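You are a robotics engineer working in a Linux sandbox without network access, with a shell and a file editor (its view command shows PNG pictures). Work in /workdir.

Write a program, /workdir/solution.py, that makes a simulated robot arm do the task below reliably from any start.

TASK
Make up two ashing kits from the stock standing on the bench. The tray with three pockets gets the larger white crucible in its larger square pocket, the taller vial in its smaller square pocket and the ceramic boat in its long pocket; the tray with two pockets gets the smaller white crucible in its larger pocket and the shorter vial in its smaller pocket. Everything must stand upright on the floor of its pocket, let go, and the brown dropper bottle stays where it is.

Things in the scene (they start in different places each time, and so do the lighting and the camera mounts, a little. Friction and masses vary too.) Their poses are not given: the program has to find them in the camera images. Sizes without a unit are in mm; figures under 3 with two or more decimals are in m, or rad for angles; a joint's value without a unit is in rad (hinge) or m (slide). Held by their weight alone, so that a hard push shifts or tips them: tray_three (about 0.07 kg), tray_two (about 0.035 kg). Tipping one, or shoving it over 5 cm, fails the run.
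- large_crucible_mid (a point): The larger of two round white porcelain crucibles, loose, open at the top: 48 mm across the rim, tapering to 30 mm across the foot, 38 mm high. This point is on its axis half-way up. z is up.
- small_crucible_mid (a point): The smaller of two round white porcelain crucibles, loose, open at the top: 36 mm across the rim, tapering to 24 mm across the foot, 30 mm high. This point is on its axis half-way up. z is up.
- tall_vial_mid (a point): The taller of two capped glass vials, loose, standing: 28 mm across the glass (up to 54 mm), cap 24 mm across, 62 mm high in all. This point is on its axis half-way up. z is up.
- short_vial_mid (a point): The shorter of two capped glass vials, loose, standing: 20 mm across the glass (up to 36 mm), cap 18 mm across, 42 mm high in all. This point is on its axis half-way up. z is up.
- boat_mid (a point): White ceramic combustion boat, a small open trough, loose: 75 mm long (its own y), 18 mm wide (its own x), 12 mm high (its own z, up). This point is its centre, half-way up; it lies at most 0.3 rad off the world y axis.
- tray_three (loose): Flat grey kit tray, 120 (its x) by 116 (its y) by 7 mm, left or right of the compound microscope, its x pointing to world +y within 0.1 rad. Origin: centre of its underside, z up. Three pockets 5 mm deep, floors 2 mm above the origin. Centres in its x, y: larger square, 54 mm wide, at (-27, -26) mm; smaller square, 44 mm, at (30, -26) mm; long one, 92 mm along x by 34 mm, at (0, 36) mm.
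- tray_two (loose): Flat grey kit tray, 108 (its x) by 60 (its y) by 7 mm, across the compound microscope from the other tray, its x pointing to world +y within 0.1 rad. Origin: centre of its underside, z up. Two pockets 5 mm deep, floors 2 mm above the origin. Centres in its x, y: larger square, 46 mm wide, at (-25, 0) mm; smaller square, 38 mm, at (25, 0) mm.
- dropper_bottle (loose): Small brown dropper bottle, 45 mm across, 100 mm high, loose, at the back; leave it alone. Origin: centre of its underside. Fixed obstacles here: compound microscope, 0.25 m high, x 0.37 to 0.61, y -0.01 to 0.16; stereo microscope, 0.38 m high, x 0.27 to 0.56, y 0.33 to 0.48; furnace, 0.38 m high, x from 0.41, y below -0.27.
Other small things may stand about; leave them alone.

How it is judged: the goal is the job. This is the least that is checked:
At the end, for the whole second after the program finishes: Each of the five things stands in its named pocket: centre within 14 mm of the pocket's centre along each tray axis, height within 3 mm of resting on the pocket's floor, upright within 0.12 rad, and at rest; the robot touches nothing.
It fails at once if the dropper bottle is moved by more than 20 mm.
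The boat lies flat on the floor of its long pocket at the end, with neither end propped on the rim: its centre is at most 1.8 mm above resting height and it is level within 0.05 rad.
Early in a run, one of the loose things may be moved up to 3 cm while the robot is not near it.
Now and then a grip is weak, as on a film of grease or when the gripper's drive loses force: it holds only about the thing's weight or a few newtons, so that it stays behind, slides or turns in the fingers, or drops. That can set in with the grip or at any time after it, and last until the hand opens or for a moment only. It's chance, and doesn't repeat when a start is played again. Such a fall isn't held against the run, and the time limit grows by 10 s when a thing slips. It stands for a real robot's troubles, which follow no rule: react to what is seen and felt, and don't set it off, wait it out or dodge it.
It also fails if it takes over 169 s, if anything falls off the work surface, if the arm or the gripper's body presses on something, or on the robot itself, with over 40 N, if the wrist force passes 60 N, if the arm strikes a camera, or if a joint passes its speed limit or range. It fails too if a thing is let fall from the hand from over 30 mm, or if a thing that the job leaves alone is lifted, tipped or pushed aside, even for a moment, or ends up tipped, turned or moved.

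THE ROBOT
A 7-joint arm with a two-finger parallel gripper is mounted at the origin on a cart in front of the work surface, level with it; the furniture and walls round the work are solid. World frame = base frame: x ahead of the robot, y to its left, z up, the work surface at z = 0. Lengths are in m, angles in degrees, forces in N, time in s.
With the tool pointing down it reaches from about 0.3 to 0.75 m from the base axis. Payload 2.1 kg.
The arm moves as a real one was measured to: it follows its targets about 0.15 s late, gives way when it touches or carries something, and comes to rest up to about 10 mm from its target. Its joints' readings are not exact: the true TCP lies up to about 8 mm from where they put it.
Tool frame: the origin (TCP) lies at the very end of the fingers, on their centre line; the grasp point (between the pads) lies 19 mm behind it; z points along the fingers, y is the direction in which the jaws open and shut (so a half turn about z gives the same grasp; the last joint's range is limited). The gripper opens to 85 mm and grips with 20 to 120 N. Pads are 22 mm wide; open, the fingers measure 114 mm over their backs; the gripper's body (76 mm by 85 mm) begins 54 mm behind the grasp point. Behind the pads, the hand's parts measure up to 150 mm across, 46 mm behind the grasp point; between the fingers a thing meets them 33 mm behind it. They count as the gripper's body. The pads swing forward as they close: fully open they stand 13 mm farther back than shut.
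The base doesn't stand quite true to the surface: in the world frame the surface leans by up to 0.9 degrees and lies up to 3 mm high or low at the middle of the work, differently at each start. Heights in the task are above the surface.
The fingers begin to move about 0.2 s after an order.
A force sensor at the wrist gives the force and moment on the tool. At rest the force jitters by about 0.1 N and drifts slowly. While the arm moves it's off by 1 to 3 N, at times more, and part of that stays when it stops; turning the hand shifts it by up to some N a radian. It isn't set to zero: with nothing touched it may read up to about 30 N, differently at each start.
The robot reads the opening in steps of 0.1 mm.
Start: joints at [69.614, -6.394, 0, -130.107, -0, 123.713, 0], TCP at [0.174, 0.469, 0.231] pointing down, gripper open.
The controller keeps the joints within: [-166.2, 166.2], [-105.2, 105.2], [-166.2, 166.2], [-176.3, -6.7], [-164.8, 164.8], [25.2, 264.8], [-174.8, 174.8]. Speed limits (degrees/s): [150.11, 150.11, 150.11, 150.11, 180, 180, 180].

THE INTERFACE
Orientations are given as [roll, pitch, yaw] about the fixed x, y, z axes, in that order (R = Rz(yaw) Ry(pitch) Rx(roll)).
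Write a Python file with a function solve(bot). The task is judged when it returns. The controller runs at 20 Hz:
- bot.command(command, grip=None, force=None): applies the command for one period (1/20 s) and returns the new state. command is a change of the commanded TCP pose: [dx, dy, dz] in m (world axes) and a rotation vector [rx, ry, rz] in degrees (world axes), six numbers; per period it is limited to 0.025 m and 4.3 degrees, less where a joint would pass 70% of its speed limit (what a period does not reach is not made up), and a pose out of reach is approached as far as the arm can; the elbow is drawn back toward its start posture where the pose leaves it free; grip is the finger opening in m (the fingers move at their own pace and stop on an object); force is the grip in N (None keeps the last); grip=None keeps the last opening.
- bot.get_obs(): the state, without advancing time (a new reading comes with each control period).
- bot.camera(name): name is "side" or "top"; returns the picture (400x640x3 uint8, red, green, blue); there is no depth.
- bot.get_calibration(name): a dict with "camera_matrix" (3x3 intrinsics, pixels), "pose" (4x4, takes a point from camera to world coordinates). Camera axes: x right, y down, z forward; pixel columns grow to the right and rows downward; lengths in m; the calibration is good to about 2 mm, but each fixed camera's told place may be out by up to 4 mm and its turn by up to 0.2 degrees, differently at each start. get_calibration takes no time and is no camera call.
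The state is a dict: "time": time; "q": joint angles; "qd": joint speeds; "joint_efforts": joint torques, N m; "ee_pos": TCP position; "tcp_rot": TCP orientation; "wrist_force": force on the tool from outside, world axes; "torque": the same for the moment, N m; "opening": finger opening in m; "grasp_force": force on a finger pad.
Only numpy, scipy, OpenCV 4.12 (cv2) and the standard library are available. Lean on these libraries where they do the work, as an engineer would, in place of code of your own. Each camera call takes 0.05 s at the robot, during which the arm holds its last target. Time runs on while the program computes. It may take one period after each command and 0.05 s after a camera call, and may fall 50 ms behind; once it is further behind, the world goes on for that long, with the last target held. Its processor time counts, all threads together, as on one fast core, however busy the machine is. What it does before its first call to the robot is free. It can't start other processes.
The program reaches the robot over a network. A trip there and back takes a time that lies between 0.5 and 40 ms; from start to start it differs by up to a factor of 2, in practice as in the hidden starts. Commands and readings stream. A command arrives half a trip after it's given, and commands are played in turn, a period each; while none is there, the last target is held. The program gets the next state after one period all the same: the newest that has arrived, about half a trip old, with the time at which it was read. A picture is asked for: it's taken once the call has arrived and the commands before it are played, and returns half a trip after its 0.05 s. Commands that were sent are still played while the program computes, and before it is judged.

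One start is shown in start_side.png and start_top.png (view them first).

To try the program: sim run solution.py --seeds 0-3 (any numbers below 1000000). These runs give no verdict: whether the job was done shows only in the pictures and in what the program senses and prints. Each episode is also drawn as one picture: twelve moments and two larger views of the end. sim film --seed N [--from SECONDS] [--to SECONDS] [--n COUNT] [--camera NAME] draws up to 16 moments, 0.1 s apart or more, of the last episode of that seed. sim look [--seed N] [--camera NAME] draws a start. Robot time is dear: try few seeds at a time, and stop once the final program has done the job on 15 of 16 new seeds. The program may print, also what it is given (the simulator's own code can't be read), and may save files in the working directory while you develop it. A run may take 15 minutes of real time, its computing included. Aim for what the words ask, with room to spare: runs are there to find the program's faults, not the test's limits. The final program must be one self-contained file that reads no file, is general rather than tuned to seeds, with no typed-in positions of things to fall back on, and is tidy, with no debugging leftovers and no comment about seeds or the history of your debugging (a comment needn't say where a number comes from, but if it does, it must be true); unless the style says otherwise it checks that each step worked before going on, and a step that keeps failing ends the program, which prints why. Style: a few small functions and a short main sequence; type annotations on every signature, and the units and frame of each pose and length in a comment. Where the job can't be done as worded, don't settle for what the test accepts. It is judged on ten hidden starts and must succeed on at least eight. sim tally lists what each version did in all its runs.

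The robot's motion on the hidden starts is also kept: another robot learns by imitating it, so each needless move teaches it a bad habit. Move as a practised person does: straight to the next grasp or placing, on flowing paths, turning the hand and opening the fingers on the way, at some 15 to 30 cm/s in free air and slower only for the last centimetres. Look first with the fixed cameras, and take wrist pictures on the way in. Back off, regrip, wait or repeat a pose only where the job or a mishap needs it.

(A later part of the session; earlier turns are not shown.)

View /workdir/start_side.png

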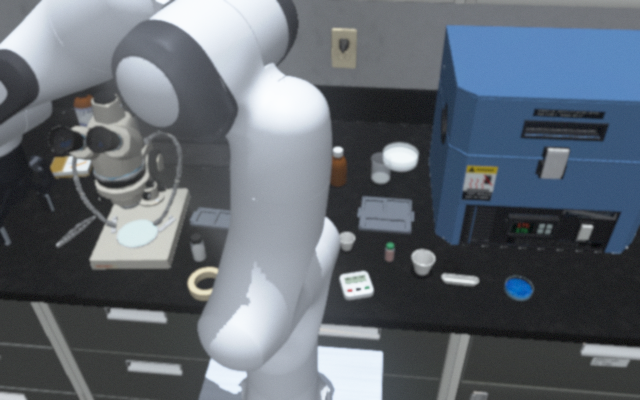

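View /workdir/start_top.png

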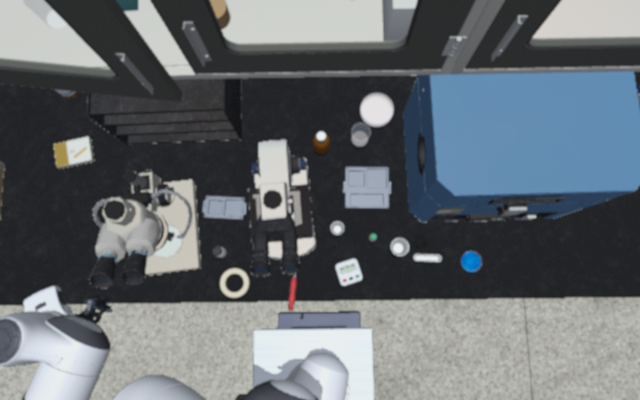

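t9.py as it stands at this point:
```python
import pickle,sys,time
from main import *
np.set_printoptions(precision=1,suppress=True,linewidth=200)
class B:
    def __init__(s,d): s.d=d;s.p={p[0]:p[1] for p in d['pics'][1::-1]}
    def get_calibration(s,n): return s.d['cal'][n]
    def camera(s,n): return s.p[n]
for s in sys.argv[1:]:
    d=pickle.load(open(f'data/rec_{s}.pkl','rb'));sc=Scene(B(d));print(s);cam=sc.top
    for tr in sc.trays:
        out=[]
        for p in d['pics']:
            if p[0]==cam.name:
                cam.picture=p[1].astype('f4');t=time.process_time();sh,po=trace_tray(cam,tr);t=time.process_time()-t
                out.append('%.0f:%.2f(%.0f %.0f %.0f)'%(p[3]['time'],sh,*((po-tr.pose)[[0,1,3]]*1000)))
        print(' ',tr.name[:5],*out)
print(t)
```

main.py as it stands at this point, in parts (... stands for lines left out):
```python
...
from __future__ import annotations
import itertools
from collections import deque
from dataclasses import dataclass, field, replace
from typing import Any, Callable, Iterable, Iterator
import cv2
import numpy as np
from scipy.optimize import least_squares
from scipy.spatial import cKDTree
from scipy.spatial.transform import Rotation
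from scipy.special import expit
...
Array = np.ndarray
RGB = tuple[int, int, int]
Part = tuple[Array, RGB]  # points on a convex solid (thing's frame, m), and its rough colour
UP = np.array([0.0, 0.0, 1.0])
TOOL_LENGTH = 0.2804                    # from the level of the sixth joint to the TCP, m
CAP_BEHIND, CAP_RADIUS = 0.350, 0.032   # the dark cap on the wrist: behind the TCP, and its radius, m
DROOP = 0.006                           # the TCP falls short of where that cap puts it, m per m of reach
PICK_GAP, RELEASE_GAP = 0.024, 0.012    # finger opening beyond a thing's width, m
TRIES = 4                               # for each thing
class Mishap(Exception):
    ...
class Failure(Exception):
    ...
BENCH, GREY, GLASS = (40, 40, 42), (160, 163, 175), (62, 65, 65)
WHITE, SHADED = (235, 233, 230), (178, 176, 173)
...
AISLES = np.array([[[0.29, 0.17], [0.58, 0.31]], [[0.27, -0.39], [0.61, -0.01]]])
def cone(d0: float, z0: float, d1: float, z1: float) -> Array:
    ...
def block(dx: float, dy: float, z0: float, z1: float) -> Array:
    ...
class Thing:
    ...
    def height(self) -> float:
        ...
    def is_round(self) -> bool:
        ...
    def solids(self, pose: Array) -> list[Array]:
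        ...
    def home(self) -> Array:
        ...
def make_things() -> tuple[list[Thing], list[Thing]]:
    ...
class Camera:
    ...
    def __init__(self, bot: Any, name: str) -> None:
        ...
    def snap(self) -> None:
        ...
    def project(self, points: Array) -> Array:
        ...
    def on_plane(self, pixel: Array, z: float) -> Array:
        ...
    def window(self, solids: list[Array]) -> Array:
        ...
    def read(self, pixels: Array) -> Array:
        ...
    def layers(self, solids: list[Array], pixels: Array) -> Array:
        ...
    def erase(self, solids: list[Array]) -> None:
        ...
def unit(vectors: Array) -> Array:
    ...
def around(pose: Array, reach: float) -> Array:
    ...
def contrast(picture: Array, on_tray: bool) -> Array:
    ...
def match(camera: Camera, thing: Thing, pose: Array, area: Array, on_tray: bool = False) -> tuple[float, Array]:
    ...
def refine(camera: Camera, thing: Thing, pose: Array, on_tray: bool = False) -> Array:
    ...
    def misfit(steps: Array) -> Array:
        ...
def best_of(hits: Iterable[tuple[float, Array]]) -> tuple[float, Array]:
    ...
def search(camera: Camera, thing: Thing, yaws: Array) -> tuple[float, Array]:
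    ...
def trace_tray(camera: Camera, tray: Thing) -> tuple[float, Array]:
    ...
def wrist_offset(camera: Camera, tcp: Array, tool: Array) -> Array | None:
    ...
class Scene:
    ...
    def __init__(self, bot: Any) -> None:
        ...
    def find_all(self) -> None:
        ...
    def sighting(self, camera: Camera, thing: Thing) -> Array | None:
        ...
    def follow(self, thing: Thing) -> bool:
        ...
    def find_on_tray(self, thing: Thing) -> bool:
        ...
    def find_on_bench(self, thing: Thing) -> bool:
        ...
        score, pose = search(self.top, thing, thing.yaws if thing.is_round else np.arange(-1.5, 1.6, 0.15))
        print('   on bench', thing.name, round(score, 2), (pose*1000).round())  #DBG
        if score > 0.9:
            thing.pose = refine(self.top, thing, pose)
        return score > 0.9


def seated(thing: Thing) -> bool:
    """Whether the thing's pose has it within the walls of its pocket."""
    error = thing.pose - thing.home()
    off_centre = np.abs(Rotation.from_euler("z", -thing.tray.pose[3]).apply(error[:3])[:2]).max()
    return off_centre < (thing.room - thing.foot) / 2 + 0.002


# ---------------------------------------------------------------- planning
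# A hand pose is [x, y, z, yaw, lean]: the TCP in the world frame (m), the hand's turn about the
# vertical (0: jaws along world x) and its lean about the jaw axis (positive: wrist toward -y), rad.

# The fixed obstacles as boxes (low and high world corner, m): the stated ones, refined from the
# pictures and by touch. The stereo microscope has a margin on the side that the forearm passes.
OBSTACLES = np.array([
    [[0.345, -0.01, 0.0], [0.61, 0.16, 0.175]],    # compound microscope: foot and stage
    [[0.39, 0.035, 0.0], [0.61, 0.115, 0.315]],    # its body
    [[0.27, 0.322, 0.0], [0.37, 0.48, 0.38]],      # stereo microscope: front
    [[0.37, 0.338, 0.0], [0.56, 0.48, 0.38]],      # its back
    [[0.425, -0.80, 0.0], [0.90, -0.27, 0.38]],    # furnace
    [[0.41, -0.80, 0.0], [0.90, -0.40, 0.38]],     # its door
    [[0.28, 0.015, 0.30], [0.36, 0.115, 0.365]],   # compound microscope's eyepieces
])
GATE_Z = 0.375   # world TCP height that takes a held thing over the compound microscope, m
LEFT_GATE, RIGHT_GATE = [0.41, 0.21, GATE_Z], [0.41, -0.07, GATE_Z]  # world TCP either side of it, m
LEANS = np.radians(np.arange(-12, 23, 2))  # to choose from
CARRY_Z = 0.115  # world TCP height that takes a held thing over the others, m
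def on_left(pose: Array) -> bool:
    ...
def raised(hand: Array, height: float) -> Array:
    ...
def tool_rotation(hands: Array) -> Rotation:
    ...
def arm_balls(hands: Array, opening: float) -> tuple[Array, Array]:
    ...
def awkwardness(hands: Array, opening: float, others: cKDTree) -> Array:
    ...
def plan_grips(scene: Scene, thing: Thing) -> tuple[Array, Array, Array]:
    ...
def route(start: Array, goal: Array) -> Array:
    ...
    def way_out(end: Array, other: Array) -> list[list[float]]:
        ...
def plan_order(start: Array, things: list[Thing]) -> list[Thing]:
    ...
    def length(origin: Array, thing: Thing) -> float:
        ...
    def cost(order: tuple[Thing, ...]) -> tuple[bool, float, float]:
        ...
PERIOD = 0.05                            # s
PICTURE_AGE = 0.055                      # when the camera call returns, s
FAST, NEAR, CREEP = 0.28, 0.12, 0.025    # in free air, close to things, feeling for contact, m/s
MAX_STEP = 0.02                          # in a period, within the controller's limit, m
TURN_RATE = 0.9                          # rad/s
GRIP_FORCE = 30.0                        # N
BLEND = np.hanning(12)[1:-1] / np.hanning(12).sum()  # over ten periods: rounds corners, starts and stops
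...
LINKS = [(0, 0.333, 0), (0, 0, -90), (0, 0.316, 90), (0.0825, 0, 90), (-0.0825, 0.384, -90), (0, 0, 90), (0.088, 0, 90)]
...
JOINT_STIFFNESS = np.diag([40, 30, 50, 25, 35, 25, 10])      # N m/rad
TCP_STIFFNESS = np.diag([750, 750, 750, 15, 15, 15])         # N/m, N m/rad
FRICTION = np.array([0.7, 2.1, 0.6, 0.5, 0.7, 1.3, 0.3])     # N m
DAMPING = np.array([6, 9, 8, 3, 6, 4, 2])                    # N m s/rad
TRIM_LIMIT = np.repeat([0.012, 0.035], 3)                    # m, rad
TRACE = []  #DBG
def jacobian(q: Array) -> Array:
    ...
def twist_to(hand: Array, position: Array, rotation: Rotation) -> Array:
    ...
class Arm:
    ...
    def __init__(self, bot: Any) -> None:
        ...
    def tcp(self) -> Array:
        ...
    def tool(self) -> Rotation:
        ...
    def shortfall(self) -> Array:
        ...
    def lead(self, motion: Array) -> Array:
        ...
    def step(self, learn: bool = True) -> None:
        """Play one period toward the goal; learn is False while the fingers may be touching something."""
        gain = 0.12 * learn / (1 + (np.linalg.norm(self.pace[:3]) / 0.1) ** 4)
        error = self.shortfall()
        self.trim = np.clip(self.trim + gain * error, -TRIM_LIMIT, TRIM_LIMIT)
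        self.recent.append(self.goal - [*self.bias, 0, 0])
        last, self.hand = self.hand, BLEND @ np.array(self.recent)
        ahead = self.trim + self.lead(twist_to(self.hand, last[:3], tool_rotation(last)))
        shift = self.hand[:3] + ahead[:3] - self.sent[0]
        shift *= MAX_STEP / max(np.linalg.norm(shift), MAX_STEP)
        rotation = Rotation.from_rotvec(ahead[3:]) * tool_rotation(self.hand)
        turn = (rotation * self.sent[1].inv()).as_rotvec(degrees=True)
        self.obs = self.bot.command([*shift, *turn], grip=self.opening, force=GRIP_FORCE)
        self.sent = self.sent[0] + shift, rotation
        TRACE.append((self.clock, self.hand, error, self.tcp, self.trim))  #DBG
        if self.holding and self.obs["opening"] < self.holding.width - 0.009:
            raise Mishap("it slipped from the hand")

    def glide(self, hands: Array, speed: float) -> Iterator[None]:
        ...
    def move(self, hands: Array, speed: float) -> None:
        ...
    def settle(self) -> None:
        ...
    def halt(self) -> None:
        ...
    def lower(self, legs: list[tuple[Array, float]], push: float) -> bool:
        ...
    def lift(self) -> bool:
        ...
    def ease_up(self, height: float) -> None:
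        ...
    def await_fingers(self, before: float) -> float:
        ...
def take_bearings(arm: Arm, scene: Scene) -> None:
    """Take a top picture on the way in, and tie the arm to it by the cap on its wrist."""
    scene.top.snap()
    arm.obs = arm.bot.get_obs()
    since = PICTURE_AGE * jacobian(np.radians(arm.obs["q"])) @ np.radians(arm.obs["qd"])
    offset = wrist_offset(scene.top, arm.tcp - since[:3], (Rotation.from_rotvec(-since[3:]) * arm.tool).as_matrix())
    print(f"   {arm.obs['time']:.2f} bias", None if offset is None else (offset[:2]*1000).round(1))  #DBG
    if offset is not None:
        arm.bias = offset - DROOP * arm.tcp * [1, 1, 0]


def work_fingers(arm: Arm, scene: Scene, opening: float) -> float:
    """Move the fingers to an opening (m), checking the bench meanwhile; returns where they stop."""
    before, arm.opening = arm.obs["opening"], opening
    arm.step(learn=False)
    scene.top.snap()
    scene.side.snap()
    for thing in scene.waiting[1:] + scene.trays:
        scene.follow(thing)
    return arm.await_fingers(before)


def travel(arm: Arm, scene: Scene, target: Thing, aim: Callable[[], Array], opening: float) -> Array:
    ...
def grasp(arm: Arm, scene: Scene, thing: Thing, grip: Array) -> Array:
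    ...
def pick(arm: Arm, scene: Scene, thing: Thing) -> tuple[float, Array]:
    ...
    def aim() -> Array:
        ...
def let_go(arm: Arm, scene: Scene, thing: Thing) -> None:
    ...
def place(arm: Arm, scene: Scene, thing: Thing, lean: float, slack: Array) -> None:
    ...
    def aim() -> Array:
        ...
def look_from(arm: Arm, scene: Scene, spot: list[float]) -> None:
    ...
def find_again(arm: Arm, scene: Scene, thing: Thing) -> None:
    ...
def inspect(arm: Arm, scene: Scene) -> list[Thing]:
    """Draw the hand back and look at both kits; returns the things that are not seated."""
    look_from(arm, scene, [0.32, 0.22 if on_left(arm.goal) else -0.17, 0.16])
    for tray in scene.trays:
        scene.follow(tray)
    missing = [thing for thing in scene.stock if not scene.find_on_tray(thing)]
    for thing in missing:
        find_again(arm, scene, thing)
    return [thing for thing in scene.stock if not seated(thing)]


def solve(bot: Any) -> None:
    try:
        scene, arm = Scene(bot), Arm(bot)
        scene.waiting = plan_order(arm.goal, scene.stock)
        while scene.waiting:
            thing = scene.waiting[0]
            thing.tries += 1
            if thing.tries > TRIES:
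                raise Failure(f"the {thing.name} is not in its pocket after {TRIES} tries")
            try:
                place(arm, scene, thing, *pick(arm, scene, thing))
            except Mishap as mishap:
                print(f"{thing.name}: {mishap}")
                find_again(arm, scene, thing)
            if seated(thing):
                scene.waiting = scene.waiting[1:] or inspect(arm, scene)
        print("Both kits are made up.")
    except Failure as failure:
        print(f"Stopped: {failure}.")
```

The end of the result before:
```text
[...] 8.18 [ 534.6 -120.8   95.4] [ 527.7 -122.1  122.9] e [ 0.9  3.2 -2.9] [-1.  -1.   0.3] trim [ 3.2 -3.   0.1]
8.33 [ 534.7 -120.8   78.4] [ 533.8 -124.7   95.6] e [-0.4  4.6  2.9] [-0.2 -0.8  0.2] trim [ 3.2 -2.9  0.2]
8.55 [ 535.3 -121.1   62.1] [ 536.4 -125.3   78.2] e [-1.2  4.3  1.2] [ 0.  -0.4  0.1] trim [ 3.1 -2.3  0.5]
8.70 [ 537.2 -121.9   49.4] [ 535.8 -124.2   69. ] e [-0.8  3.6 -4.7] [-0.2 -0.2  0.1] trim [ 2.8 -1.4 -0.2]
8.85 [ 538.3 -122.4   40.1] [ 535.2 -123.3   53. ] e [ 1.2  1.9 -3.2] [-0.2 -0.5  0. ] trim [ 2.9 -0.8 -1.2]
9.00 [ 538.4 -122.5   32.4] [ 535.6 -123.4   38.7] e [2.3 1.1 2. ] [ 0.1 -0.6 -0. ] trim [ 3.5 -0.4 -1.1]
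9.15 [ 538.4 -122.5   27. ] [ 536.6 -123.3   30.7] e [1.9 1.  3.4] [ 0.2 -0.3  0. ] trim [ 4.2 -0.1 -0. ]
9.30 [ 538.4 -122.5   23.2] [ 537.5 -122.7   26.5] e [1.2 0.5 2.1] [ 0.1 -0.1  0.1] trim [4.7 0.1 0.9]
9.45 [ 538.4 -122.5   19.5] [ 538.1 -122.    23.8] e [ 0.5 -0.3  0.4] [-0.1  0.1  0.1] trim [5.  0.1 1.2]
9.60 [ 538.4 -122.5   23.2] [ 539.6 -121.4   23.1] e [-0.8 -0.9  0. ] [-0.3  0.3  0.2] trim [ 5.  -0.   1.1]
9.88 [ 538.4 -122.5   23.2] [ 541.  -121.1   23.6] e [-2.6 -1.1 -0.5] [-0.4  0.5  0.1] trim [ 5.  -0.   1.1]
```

```bash
cd /workdir && cat > t16.py <<'E'
exec(open('t9.py').read().split('for s in')[0])
rows=[]
for s,t in ((15,28.2),(19,31.9),(14,45.5),(9,45.1)):
    d=pickle.load(open(f'data/rec_{s}.pkl','rb'));top=Camera(B(d),'top');P=[p for p in d['pics'] if p[0]=='top' and p[3]['time']<t+.3][-2:];row=[]
    for n,im,a,b in P:
        top.picture=im.astype('f4');since=PICTURE_AGE*jacobian(np.radians(b['q']))@np.radians(b['qd'])
        tcp=np.array(b['ee_pos'])-since[:3];R=(Rotation.from_rotvec(-since[3:])*Rotation.from_euler('xyz',b['tcp_rot'],degrees=True)).as_matrix()
        o=wrist_offset(top,tcp,R);print(s,round(b['time'],2),o*1000,since*1000,np.array(b['q']))
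        an=np.linspace(0,6.28,40);cap=tcp-CAP_BEHIND*R[:,2]+o;c=top.project(cap).round().astype(int)-30
        v=cv2.resize(im[c[1]:c[1]+60,c[0]:c[0]+60,::-1],None,fx=7,fy=7,interpolation=cv2.INTER_CUBIC)
        cv2.polylines(v,[((top.project(cap+CAP_RADIUS*np.c_[np.cos(an),np.sin(an)]@R[:,:2].T)-c+.5)*7*16).astype('i4')],True,(0,0,255),1,cv2.LINE_AA,4);row.append(v)
    rows.append(np.vstack(row))
cv2.imwrite('m.png',np.hstack(rows))
E
python t16.py
```

View /workdir/m.png

```text
15 26.59 [ 3.2 -1.2 -0. ] [-8.8  5.7 -5.3 10.7  7.4  8.2] [ -21.1   -2.2    1.9 -144.2   18.3  137.2 -122.3]
15 28.11 [-2.5 -0.2 -0. ] [ 0.6 -0.1  0.3 -0.3 -1.1  0.2] [ -19.9   10.1    3.2 -146.6   25.7  149.9 -129.9]
19 30.25 [3.3 1.2 0. ] [-6.1  9.  -5.3 14.9  7.1  2.7] [ -21.4   -0.7    4.6 -142.6   21.2  136.5 -123.1]
19 31.77 [-0.9  2.5  0. ] [ 0.6 -0.1  0.3 -0.3 -1.   0.1] [ -19.6   11.5    5.7 -144.6   28.3  148.8 -129.2]
14 43.92 [0.1 2.9 0. ] [ -7.9   2.9  -2.9  20.1  -1.1 -30.7] [ -25.3   -2.3   -4.1 -146.2   32.8  138.8 -123.1]
14 45.42 [-4.3  1.7 -0. ] [ 0.5  0.1  0.3 -0.  -1.   0.4] [ -27.    10.6   -0.5 -146.5   45.5  148.4 -131.5]
9 43.52 [3.3 1.3 0. ] [ -1.6  -8.1 -10.    5.1   2.9  -2.4] [ -10.5    4.6  -38.1 -136.9   21.9  124.5 -145.5]
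9 45.03 [ 1.9 -2.  -0. ] [ 0.3 -0.  -0.3  0.5 -1.6 -0.9] [ -30.4   17.5  -18.2 -135.1   31.1  132.8 -154.5]
```

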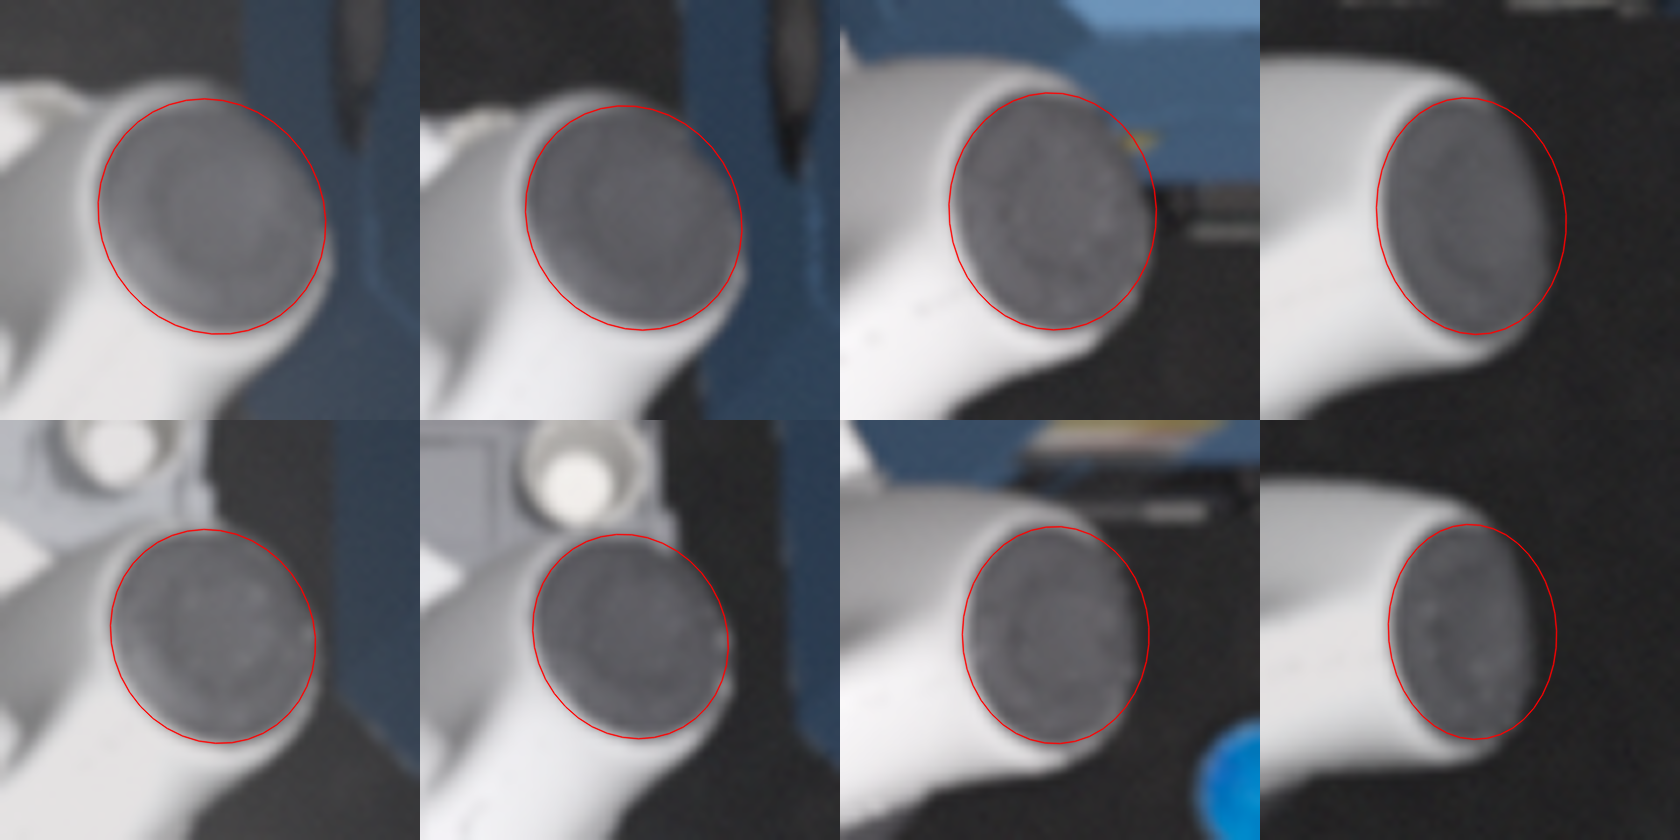

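```bash
cd /workdir && python - <<'E'
s=open('main.py').read()
def rep(a,b):
    global s
    assert s.count(a)==1,a
    s=s.replace(a,b)
rep('''    arm.step(learn=False)
    scene.top.snap()
    scene.side.snap()
''','''    arm.step(learn=False)
    bias = arm.bias
    take_bearings(arm, scene)
    arm.goal = arm.goal + [*arm.bias - bias, 0, 0]  # so that the hand stays put
    scene.side.snap()
''')
rep('"""Take a top picture on the way in, and tie the arm to it by the cap on its wrist."""','"""Take a top picture, and tie the arm to it by the cap on its wrist."""')
rep('''        error = self.shortfall()
        self.trim = np.clip(self.trim + gain * error, -TRIM_LIMIT, TRIM_LIMIT)
''','''        self.trim = np.clip(self.trim + gain * self.shortfall(), -TRIM_LIMIT, TRIM_LIMIT)
''')
rep("self.hand, error, self.tcp","self.hand, np.zeros(6), self.tcp")
a=s.index("def seated(");b=s.index("# ---------------------------------------------------------------- planning")
s=s[:a]+'''def off_centre(thing: Thing) -> float:
    """How far the thing is from the centre of its pocket along either tray axis, m."""
    return float(np.abs(Rotation.from_euler("z", -thing.tray.pose[3]).apply((thing.pose - thing.home())[:3])[:2]).max())


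def seated(thing: Thing) -> bool:
    """Whether the thing is within the walls of its pocket, as far as the camera can tell."""
    return off_centre(thing) < (thing.room - thing.foot) / 2 + 0.002


'''+s[b:]
rep('''        find_again(arm, scene, thing)
    return [thing''','''        find_again(arm, scene, thing)
    print("Off centre:", ", ".join(f"{thing.name} {off_centre(thing) * 1000:.0f} mm" for thing in scene.stock))
    return [thing''')
open('main.py','w').write(s)
E
grep -v '#DBG' main.py > solution.py; python -m pyflakes solution.py 2>&1 | head; awk 'length>120{print FILENAME": "FNR": "length}' solution.py; sed -n '165,370p' solution.py
```

```bash
cd /workdir && sed -n '/^# -* the job/,$p' solution.py
```

```text
    def erase(self, solids: list[Array]) -> None:
        """Paint bench over world solids in the picture."""
        grid = self.window(solids)
        columns, rows = grid[self.layers(solids, grid)[..., 0] < 0.995].astype(int).T
        self.picture[rows, columns] = BENCH


def unit(vectors: Array) -> Array:
    return vectors / np.linalg.norm(vectors, axis=-1, keepdims=True)


def around(pose: Array, reach: float) -> Array:
    """The area (low and high world x, y) within reach of a pose, m."""
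    return pose[:2] + [[-reach], [reach]]


def contrast(picture: Array, on_tray: bool) -> Array:
    """What sets a thing off from its ground: mostly its hue on a tray, its silhouette on the dark bench."""
    return picture - 0.9 * picture.mean(-1, keepdims=True) if on_tray else np.minimum(picture, 140)


def match(camera: Camera, thing: Thing, pose: Array, area: Array, on_tray: bool = False) -> tuple[float, Array]:
    """Slide a drawing of the thing at pose over an area; returns the best correlation and its pose."""
    solids = thing.solids(pose)
    grid = camera.window(solids)
    colours = [BENCH] + [rgb for _, rgb in thing.parts]
    if on_tray:  # it shows through the glass
        tray = np.median(camera.read(camera.window(thing.tray.solids(thing.tray.pose))), axis=(0, 1))
        colours = [tray if rgb in (BENCH, GLASS) else np.multiply(rgb, tray.mean() / 175) for rgb in colours]
    shares = camera.layers(solids, grid)
    drawing = np.sqrt(shares @ np.square(colours)).astype(np.float32)
    mask = np.uint8(shares[..., 0] < 0.97) if on_tray else None  # the tray's edge may be close by
    middle = solids[0].mean(0)
    anchor = camera.project(middle) - grid[0, 0]
    corners = camera.project(np.array([[x, y, middle[2]] for x in area[:, 0] for y in area[:, 1]]))
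    low = np.maximum(corners.min(0) - anchor, 0).astype(int)
    high = (corners.max(0) - anchor).astype(int) + grid.shape[1::-1] + 1
    patch = camera.picture[low[1]:high[1], low[0]:high[0]]
    scores = cv2.matchTemplate(contrast(patch, on_tray), contrast(drawing, on_tray), cv2.TM_CCOEFF_NORMED, None, mask)
    _, score, _, at = cv2.minMaxLoc(scores)
    return score, pose + [*camera.on_plane(low + at + anchor, middle[2]) - middle, 0]


def refine(camera: Camera, thing: Thing, pose: Array, on_tray: bool = False) -> Array:
    """The pose at which the thing's outlines best fit the picture, whatever its colours."""
    grid = camera.window(thing.solids(pose))
    near = camera.layers(thing.solids(pose), grid)[..., 0] < 0.998
    pixels, seen = grid[near], camera.read(grid)[near]
    behind = thing.tray.solids(thing.tray.pose) if on_tray else []
    free = np.diag([0.001, 0.001, 0, 0.02])[[True, True, False, not thing.is_round]]

    def misfit(steps: Array) -> Array:
        shares = camera.layers(behind + thing.solids(pose + (steps - 1) @ free), pixels)
        colours = np.linalg.solve(shares.T @ shares + 1e-3 * np.eye(shares.shape[1]), shares.T @ seen ** 2)
        drawn = np.sqrt(np.abs(shares @ colours))
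        if on_tray:  # shadows change the brightness, not the hue
            drawn *= (seen.sum(1) / drawn.sum(1))[:, None] ** 0.9
        return (drawn - seen).ravel()

    fit = least_squares(misfit, np.ones(len(free)), loss="soft_l1", f_scale=10, diff_step=0.05, max_nfev=7)
    return pose + (fit.x - 1) @ free


def best_of(hits: Iterable[tuple[float, Array]]) -> tuple[float, Array]:
    return max(hits, key=lambda hit: hit[0])


def search(camera: Camera, thing: Thing, yaws: Array) -> tuple[float, Array]:
    """The best correlation and pose of a thing standing anywhere on the open bench."""
    hits = []
    for area, yaw in itertools.product(AISLES, yaws):
        _, pose = match(camera, thing, np.array([*area.mean(0), 0, yaw]), area)
        hits.append(match(camera, thing, pose, around(pose, 0.005)))
    return best_of(hits)


def trace_tray(camera: Camera, tray: Thing) -> tuple[float, Array]:
    """The pose, near the known one, at which most of a tray's edge shows against the bench, and that share."""
    tabs, body = (points.max(0) for points, _ in tray.parts)
    along = np.linspace(-0.9, 0.9, 12)
    end = [[tabs[0] if abs(y) < tabs[1] else body[0], y, 0.005] for y in along * body[1]]
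    edge = np.array(end + [[x, body[1], 0.005] for x in along * body[0]])  # one half of it, tray frame, m
    edge = np.vstack([edge, edge * [-1, -1, 1]])
    outward = 0.003 * np.repeat([[1, 0, 0], [0, 1, 0], [-1, 0, 0], [0, -1, 0]], len(along), axis=0)
    probes = Thing("probes", [(np.vstack([edge - outward, edge + outward]), GREY)])
    pose, green = tray.pose, camera.picture[..., 1].copy()
    for step, count in ((0.004, 9), (0.0008, 4)):
        steps = step * np.arange(-count, count + 1)
        shifts, turns = np.array(list(itertools.product(steps, steps, [0]))), 10 * steps[::2]
        turned = camera.project(np.array([probes.solids(pose + [0, 0, 0, turn])[0] for turn in turns]))
        shifted = camera.project(pose[:3] + shifts) - camera.project(pose[:3])
        pixels = np.float32(turned.ravel()) + np.tile(np.float32(shifted), turned.size // 2)
        light = cv2.remap(green, pixels.reshape(len(shifts), -1, 2), None, cv2.INTER_LINEAR).clip(None, 160) ** 2
        inner, outer = np.split(light.reshape(len(shifts), len(turns), -1), 2, axis=2)
        shares = (inner - outer).clip(0).mean(2) / 16000
        shift, turn = np.unravel_index(shares.argmax(), shares.shape)
        pose = pose + [*shifts[shift], turns[turn]]
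    return shares.max(), pose


def wrist_offset(camera: Camera, tcp: Array, tool: Array) -> Array | None:
    """Where the camera sees the wrist's round cap, less where the joints put it (world, m).

    tcp (m) and tool are the TCP's position and rotation matrix by the joint readings.
    """
    turn = np.linspace(0, 2 * np.pi, 48, endpoint=False)
    spokes = np.column_stack([np.cos(turn), np.sin(turn)])
    centre = np.zeros(2)  # along the tool's x and y, m
    for reach in (0.016, 0.004):
        points = centre + spokes[:, None] * (CAP_RADIUS + np.arange(-reach, reach, 0.0005))[:, None]
        light = camera.read(camera.project(tcp - CAP_BEHIND * tool[:, 2] + points @ tool[:, :2].T)).min(-1)
        rise = np.gradient(cv2.GaussianBlur(light ** 2, (9, 1), 2), axis=1)
        edge = points[np.arange(len(turn)), rise.argmax(1)][rise.max(1) > 600]
        if len(edge) < 20:
            return None
        fit = least_squares(lambda at: np.linalg.norm(edge - at, axis=1) - CAP_RADIUS, centre,
                            loss="cauchy", f_scale=0.001, max_nfev=12)
        centre = fit.x
    return tool[:, :2] @ centre * [1, 1, 0] if np.median(np.abs(fit.fun)) < 0.0012 else None


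class Scene:
    """What the cameras know of the bench."""

    def __init__(self, bot: Any) -> None:
        self.side, self.top = Camera(bot, "side"), Camera(bot, "top")
        self.trays, self.stock = make_things()
        self.waiting = list(self.stock)  # the things still to be placed
        self.find_all()
        grid = np.dstack(np.meshgrid(np.arange(0.24, 0.62, 0.004), np.arange(-0.45, 0.36, 0.004), [0.015]))
        self.clutter = grid[self.top.read(self.top.project(grid)).max(-1) > 130]  # whatever else is there
        shifts = {thing: shift for thing in self.trays + self.stock
                  if (shift := self.sighting(self.side, thing)) is not None}
        usual = np.median([*shifts.values()] or [np.zeros(4)], axis=0) * [1, 1, 0, 0]
        for thing in self.trays + self.stock:
            thing.side_shift = shifts.get(thing, usual)

    def find_all(self) -> None:
        """Locate trays and stock, the surest first, erasing each from the top picture."""
        hits = {thing: search(self.top, thing, thing.yaws) for thing in self.trays + self.stock}
        while hits:
            thing = max(hits, key=lambda other: hits[other][0])
            score, pose = hits.pop(thing)
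            if score < 0.8:
                raise Failure(f"cannot see the {thing.name}")
            thing.pose = refine(self.top, thing, pose)
            self.top.erase(thing.solids(thing.pose))
            hits.update({other: search(self.top, other, other.yaws) for other, (_, at) in hits.items()
                         if np.linalg.norm(at[:2] - pose[:2]) < 0.05})

    def sighting(self, camera: Camera, thing: Thing) -> Array | None:
        """The pose at which the camera sees the thing, less its known pose; None if it is hidden."""
        score, pose = match(camera, thing, thing.pose, around(thing.pose, 0.04))
        return refine(camera, thing, pose) - thing.pose if score > 0.9 else None

    def follow(self, thing: Thing) -> bool:
        """Update the thing's pose if the latest pictures show it moved; False if both hide it."""
        shift, noise = self.sighting(self.top, thing), 0.0015
        if shift is None and thing in self.trays:
            share, pose = trace_tray(self.top, thing)
            shift, noise = pose - thing.pose if share > 0.48 else None, 0.003
        if shift is None and (seen := self.sighting(self.side, thing)) is not None:
            shift, noise = seen - thing.side_shift, 0.007
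        if shift is not None and np.linalg.norm(shift[:2]) > noise:
            thing.pose = thing.pose + shift
        return shift is not None

    def find_on_tray(self, thing: Thing) -> bool:
        """Look for the thing at its pocket in the top picture, and update its pose if it is there."""
        side_lit = replace(thing, parts=[(points, WHITE if min(rgb) > 140 else rgb) for points, rgb in thing.parts])
        score, pose = best_of(match(self.top, look, thing.home(), around(thing.home(), 0.025), on_tray=True)
                              for look in (thing, side_lit))
        if score > 0.6:
            thing.pose = refine(self.top, thing, pose, on_tray=True)
        return score > 0.6

    def find_on_bench(self, thing: Thing) -> bool:
        """Look for the thing all over the bench in the top picture, and update its pose if it is there."""
        for other in self.waiting:
            if other is not thing and self.follow(other):
                self.top.erase(other.solids(other.pose))
        score, pose = search(self.top, thing, thing.yaws if thing.is_round else np.arange(-1.5, 1.6, 0.15))
        if score > 0.9:
            thing.pose = refine(self.top, thing, pose)
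        return score > 0.9


def off_centre(thing: Thing) -> float:
    """How far the thing is from the centre of its pocket along either tray axis, m."""
    return float(np.abs(Rotation.from_euler("z", -thing.tray.pose[3]).apply((thing.pose - thing.home())[:3])[:2]).max())


def seated(thing: Thing) -> bool:
    """Whether the thing is within the walls of its pocket, as far as the camera can tell."""
    return off_centre(thing) < (thing.room - thing.foot) / 2 + 0.002


# ---------------------------------------------------------------- planning
# A hand pose is [x, y, z, yaw, lean]: the TCP in the world frame (m), the hand's turn about the
# vertical (0: jaws along world x) and its lean about the jaw axis (positive: wrist toward -y), rad.

# The fixed obstacles as boxes (low and high world corner, m): the stated ones, refined from the
# pictures and by touch. The stereo microscope has a margin on the side that the forearm passes.
OBSTACLES = np.array([
    [[0.345, -0.01, 0.0], [0.61, 0.16, 0.175]],    # compound microscope: foot and stage
    [[0.39, 0.035, 0.0], [0.61, 0.115, 0.315]],    # its body
```

```text
# ---------------------------------------------------------------- the job

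def take_bearings(arm: Arm, scene: Scene) -> None:
    """Take a top picture, and tie the arm to it by the cap on its wrist."""
    scene.top.snap()
    arm.obs = arm.bot.get_obs()
    since = PICTURE_AGE * jacobian(np.radians(arm.obs["q"])) @ np.radians(arm.obs["qd"])
    offset = wrist_offset(scene.top, arm.tcp - since[:3], (Rotation.from_rotvec(-since[3:]) * arm.tool).as_matrix())
    if offset is not None:
        arm.bias = offset - DROOP * arm.tcp * [1, 1, 0]


def work_fingers(arm: Arm, scene: Scene, opening: float) -> float:
    """Move the fingers to an opening (m), checking the bench meanwhile; returns where they stop."""
    before, arm.opening = arm.obs["opening"], opening
    arm.step(learn=False)
    bias = arm.bias
    take_bearings(arm, scene)
    arm.goal = arm.goal + [*arm.bias - bias, 0, 0]  # so that the hand stays put
    scene.side.snap()
    for thing in scene.waiting[1:] + scene.trays:
        scene.follow(thing)
    return arm.await_fingers(before)


def travel(arm: Arm, scene: Scene, target: Thing, aim: Callable[[], Array], opening: float) -> Array:
    """Go to the carrying height over the hand pose aim() and return it, setting the fingers (m) on the way.

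    The arm will soon hide the target from the top camera, so it gets a last look from the top of the route.
    """
    start, hand, before = arm.goal, aim(), target.pose
    path = route(start, hand)
    arm.move(path[:1], FAST)
    arm.opening = opening
    passed = 1 + max(np.flatnonzero(path[:, 2] == GATE_Z), default=0)
    if passed > 1:
        arm.move(path[1:passed], FAST)
    if passed > 1 or target in scene.trays:
        scene.top.snap()
        scene.follow(target)
    if target.pose is not before:
        hand = aim()
    arm.move(route(start, hand)[passed:], FAST)
    return hand


def grasp(arm: Arm, scene: Scene, thing: Thing, grip: Array) -> Array:
    """Go down to the hand pose grip and close on the thing; returns the TCP less that pose (world, m)."""
    if thing.is_round:
        if arm.lower([(grip, NEAR / 2)], 4.0) and arm.tcp[2] > grip[2] + 0.008:
            raise Mishap("a finger came down on it")
    else:  # the boat is too low to grip by sight alone: feel for its ground, then clear a pocket's rim
        if not arm.lower([(raised(grip, 0.012), NEAR), (raised(grip, -0.025), CREEP)], 1.5):
            raise Mishap("the fingers did not meet the bench")
        arm.ease_up(0.0085 if thing.pose[2] < 0.001 else 0.005)  # on the tray they have met the rim itself
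    width = work_fingers(arm, scene, 0.0)
    if not -0.006 < width - thing.width < 0.002:
        raise Mishap(f"the fingers closed to {width * 1000:.0f} mm")
    return arm.tcp + arm.bias - grip[:3]


def pick(arm: Arm, scene: Scene, thing: Thing) -> tuple[float, Array]:
    """Grip and lift a thing; returns the hand's lean, and how far the TCP is off the planned grip (world, m)."""
    def aim() -> Array:
        grips, _, costs = plan_grips(scene, thing)
        return grips[costs.argmin()]

    grip = travel(arm, scene, thing, aim, thing.width + PICK_GAP)
    arm.move(raised(grip, thing.height - thing.hold + 0.015), NEAR)
    take_bearings(arm, scene)
    for _ in range(TRIES):
        slack = grasp(arm, scene, thing, grip)
        if arm.lift():
            arm.holding = thing
            # The jaws centre the thing along their own axis; across it and in height it keeps its offset.
            return grip[4], Rotation.from_euler("z", -grip[3]).apply(slack) * [0, 1, 1]
        print(f"{thing.name}: the grip went weak")
        arm.lower([(grip, NEAR / 2)], 2.0)
        work_fingers(arm, scene, thing.width + PICK_GAP)
    raise Mishap("the grip keeps going weak")


def let_go(arm: Arm, scene: Scene, thing: Thing) -> None:
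    """Open the fingers until they are free of both the thing and the tray."""
    arm.holding = None
    if work_fingers(arm, scene, thing.width + RELEASE_GAP) < thing.width + RELEASE_GAP - 0.002:
        work_fingers(arm, scene, thing.width + 0.0018)  # the tips press on the pocket's walls and would lift the tray
        arm.settle()
        if arm.obs["grasp_force"] > 3:
            raise Failure(f"the fingers are stuck at the {thing.name}")


def place(arm: Arm, scene: Scene, thing: Thing, lean: float, slack: Array) -> None:
    """Set the held thing on the floor of its pocket, let go and rise clear; lean and slack are from pick."""
    def aim() -> Array:
        hand = plan_grips(scene, thing)[1][LEANS == lean][0]
        return hand + [*Rotation.from_euler("z", hand[3]).apply(slack), 0, 0]

    release = travel(arm, scene, thing.tray, aim, 0.0)
    arm.move(raised(release, 0.035), NEAR)
    take_bearings(arm, scene)
    if not arm.lower([(raised(release, 0.012), NEAR / 2), (raised(release, -0.025), CREEP)], 1.0):
        raise Mishap("it did not meet the tray")
    thing.pose = thing.home()
    let_go(arm, scene, thing)
    arm.move(raised(arm.goal, max(thing.height - thing.hold, 0.02) + 0.01), NEAR)


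def look_from(arm: Arm, scene: Scene, spot: list[float]) -> None:
    """Move the TCP to a world spot (m), out of the way, and take both pictures."""
    arm.move(route(arm.goal, np.array([*spot, 0, 0])), FAST)
    arm.settle()
    scene.top.snap()
    scene.side.snap()


def find_again(arm: Arm, scene: Scene, thing: Thing) -> None:
    """Let go, get out of the cameras' way, and locate a thing that went astray."""
    arm.holding = None
    if arm.obs["grasp_force"] > 1 and not arm.opening:
        work_fingers(arm, scene, arm.obs["opening"] + 0.006)
    arm.move(raised(arm.goal, 0.04), NEAR)
    for gate in [RIGHT_GATE, LEFT_GATE][::1 if on_left(arm.goal) else -1]:
        look_from(arm, scene, gate)
        if scene.find_on_bench(thing) or (on_left(gate) != on_left(thing.home()) and scene.find_on_tray(thing)):
            return
    raise Failure(f"the {thing.name} is not standing anywhere in sight")


def inspect(arm: Arm, scene: Scene) -> list[Thing]:
    """Draw the hand back and look at both kits; returns the things that are not seated."""
    look_from(arm, scene, [0.32, 0.22 if on_left(arm.goal) else -0.17, 0.16])
    for tray in scene.trays:
        scene.follow(tray)
    missing = [thing for thing in scene.stock if not scene.find_on_tray(thing)]
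    for thing in missing:
        find_again(arm, scene, thing)
    print("Off centre:", ", ".join(f"{thing.name} {off_centre(thing) * 1000:.0f} mm" for thing in scene.stock))
    return [thing for thing in scene.stock if not seated(thing)]


def solve(bot: Any) -> None:
    try:
        scene, arm = Scene(bot), Arm(bot)
        scene.waiting = plan_order(arm.goal, scene.stock)
        while scene.waiting:
            thing = scene.waiting[0]
            thing.tries += 1
            if thing.tries > TRIES:
                raise Failure(f"the {thing.name} is not in its pocket after {TRIES} tries")
            try:
                place(arm, scene, thing, *pick(arm, scene, thing))
            except Mishap as mishap:
                print(f"{thing.name}: {mishap}")
                find_again(arm, scene, thing)
            if seated(thing):
                scene.waiting = scene.waiting[1:] or inspect(arm, scene)
        print("Both kits are made up.")
    except Failure as failure:
        print(f"Stopped: {failure}.")
```

```bash
cd /workdir && cat > t17.py <<'E'
exec(open('t9.py').read().split('for s in')[0])
bottle=Thing('b',[(cone(45,0,45,70),(120,65,20)),(cone(20,80,20,100),WHITE)]);ims=[]
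for s in range(4,21):
    d=pickle.load(open(f'data/rec_{s}.pkl','rb'));sc=Scene(B(d));sc.top.snap()
    sco,p=match(sc.top,bottle,np.array([.65,-.07,0,0]),np.array([[.58,-.15],[.75,0]]))
    pts=np.vstack([cone(45,z,45,z+1) for z in (40,55,70)]+[cone(22,z,22,z+1) for z in (85,99)])+p[:3];g=[]
    for th in sc.stock:
        if not on_left(th.home()):
            gr,r,c=plan_grips(sc,th);ce,ra=arm_balls(r[c.argmin()][None],th.width+RELEASE_GAP);g.append((cKDTree(pts).query(ce[0])[0]-ra).min()*1000)
    print(s,round(sco,2),p[:2]*1000,[t.pose[:2]*1000 for t in sc.trays if not on_left(t.pose)],np.array(g))
    if len(ims)<8: ims.append(cv2.resize(np.hstack([d['pics'][1][1][110:220,300:410,::-1],d['pics'][0][1][130:240,305:415,::-1]]),None,fx=3.5,fy=3.5))
cv2.imwrite('m.png',np.vstack([np.hstack(ims[i:i+2]) for i in range(0,8,2)]))
E
python t17.py
```

View /workdir/m.png

```text
4 0.93 [664.5 -31.5] [array([ 539.4, -156.9])] [118.3  71.4 130.9]
5 0.93 [644.9 -46.8] [array([ 539.5, -152.6])] [97.  62.6]
6 0.93 [661.4 -46.8] [array([ 538.4, -161.4])] [111.2  62.6 129.4]
7 0.94 [659.2 -33.7] [array([ 545.4, -156.6])] [105.6  66.7 122.5]
8 0.94 [651.9 -50.1] [array([ 530.9, -151.1])] [ 95.1  52.1 111. ]
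9 0.93 [671.9 -42.6] [array([ 548. , -159.3])] [114.7  84.4]
10 0.95 [657.  -32.8] [array([ 544.6, -160.1])] [114.5  66.2 124.2]
11 0.93 [649.7 -55.9] [array([ 521.7, -158. ])] [103.4  57.5 118.4]
12 0.92 [667.6 -35.1] [array([ 530.9, -148.7])] [126.   87.7]
13 0.95 [650.3 -55.9] [array([ 538.2, -161.1])] [ 92.1  59.  108.5]
14 0.95 [676.7 -30.5] [array([ 540.9, -154.9])] [126.3  97.1]
15 0.93 [667.  -55.1] [array([ 537.5, -149.7])] [ 88.5  60.4 116.2]
16 0.93 [670.2 -40.7] [array([ 536.2, -162.2])] [125.9  94.2]
17 0.93 [674.  -42.5] [array([ 538.8, -161. ])] [115.4  69.  132.6]
18 0.96 [675.9 -42.8] [array([ 534.2, -149.3])] [118.5  89.4]
19 0.95 [677.5 -35.6] [array([ 543.4, -151.8])] [111.9  79.4 125.4]
20 0.93 [656.1 -55.8] [array([ 530.5, -163.3])] [107.5  77.5]
```

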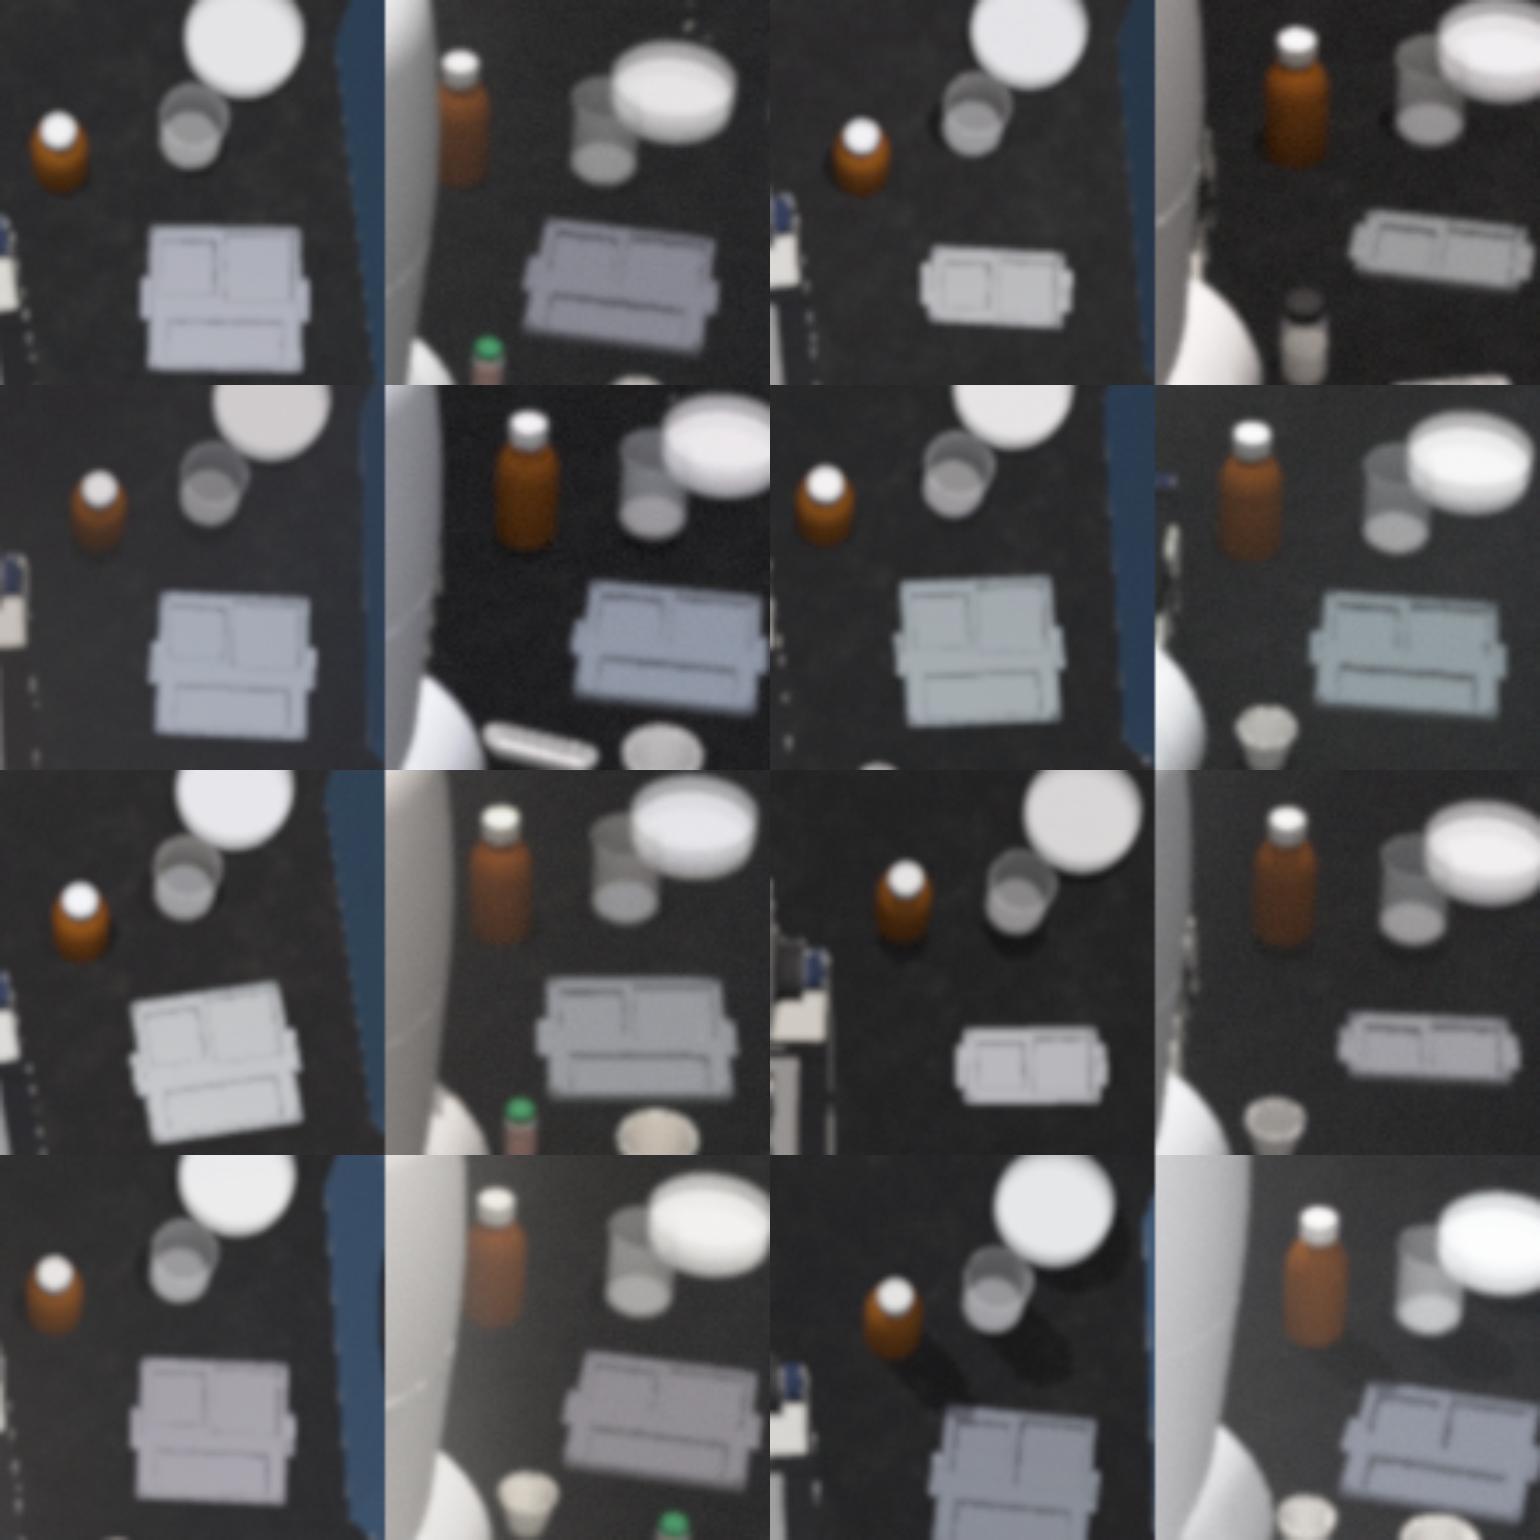

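```bash
cd /workdir && python - <<'E'
s=open('main.py').read()
def rep(a,b):
    global s
    assert s.count(a)==1,a
    s=s.replace(a,b)
rep('''"""Grip and lift a thing; returns the hand's lean, and how far the TCP is off the planned grip (world, m)."""''','''"""Grip and lift a thing; returns the hand's lean (rad) and its slack.

    The slack is the TCP less the planned grip, along the jaws, across them and upward, m.
    """''')
rep('''    return float(np.abs(Rotation.from_euler("z", -thing.tray.pose[3]).apply((thing.pose - thing.home())[:3])[:2]).max())
''','''    error = Rotation.from_euler("z", -thing.tray.pose[3]).apply((thing.pose - thing.home())[:3])
    return float(np.abs(error[:2]).max())
''')
rep("if score > 0.9:\n            thing.pose = refine(self.top, thing, pose)\n        return score > 0.9","if score > 0.87:\n            thing.pose = refine(self.top, thing, pose)\n        return score > 0.87")
open('main.py','w').write(s)
s=s.replace('''        return hand + [*Rotation.from_euler("z", hand[3]).apply(slack), 0, 0]''','''        bad={'boat':[0,-0.016,0,0,0],'short vial':[0,0.015,0,0,0],'small crucible':[0.02,0,0,0,0]}.get(thing.name,0) if thing.tries==1 else 0
        return hand + [*Rotation.from_euler("z", hand[3]).apply(slack), 0, 0] + bad''')
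open('inj.py','w').write(s+open('tail.py').read())
E
sim run inj.py --seeds 20 | tee out2.txt | grep -v bias;  mv $(awk '/REC/{print $2}' out2.txt) data/rec_20.pkl
```

```text
seed 20: ran (76.89 s, 0.43 s of it while the program computed)
  peaks (forces smoothed over 0.04 s; joint_speed as a share of its limit): {'wrist_N': 15.16, 'joint_speed': 0.46}
  printed:
    short vial [354. 244.  17.] [-9.  2.] 0.0 0.4
       moved tall vial 0.0015 [-19.   -8.6  -0.    0. ]
       4.12 gripped 18.5 30 [-0.  -0.8 -0.8]
       9.36 placed [ 0.2 -0.9 10.6] 18.5 31
    large crucible [426. -79.  20.] [-9. -4.] 0.0 3.8
       12.75 gripped 45.1 31 [ 0.4 -0.4 -0.6]
       18.17 placed [ 0.4 -0.1  3.9] 44.6 31
       moved two-pocket tray 0.0015 [ 0.1 -2.   0.  -1.4]
    small crucible [ 334. -318.   15.] [ 9. -2.] 0.0 0.3
       24.68 gripped 32.9 30 [-0.6 -0.2 -0.2]
       28.45 placed [ 0.7 -0.   6.9] 32.9 30
    boat [ 392. -172.    6.] [15.  2.] 0.0 1.2
       touch 3.0
       32.85 gripped 16.2 29 [ 1.5 -0.5  6. ]
    boat: the grip went weak
       touch 3.2
       36.04 gripped 16.4 30 [ 2.7 -1.6  4.2]
       41.66 placed [0.3 0.  1.1] 16.4 30
    tall vial [ 338. -257.   26.] [-9. 16.] 9.0 1.1
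       48.06 gripped 26.9 31 [ 0.3 -1.  -1.9]
       53.98 placed [ 1.1  0.9 -2. ] 26.9 31
       on tray large crucible 0.7 [ 3.6 -0.1  0.   0. ]
       on tray small crucible 0.68 [-13.8   0.4   0.    0. ]
       on tray tall vial 0.84 [-2.3 -2.1  0.   0. ]
       on tray short vial 0.76 [ -2.5 -17.1  -0.    0. ]
       on tray boat 0.91 [  0.5 -12.6  -0.   20.7]
    Off centre: large crucible 4 mm, small crucible 14 mm, tall vial 2 mm, short vial 17 mm, boat 13 mm
    small crucible [ 519. -190.   17.] [ 0. -2.] 9.0 0.5
       61.77 gripped 25.9 29 [ 1.7  1.1 -2.6]
    small crucible: the fingers closed to 26 mm
       on bench small crucible 0.6 [ 510. -129.   -0.    0.]
       on tray small crucible 0.65 [-22.6   1.9   0.    0. ]
    small crucible [ 511. -189.   17.] [-9. -2.] 9.0 0.6
       70.00 gripped 26.1 29 [ 1.4  1.  -1.1]
    small crucible: the fingers closed to 26 mm
       on bench small crucible 0.61 [ 498. -188.   -0.    0.]
       on tray small crucible 0.52 [-22.6   1.9   0.    0. ]
       on bench small crucible 0.67 [ 616. -149.   -0.    0.]
    Stopped: the small crucible is not standing anywhere in sight.
    REC data/run_1799223882382760535.pkl
seed 20 drawn, picture: /workdir/pics/film_48_20.png
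1 run
```

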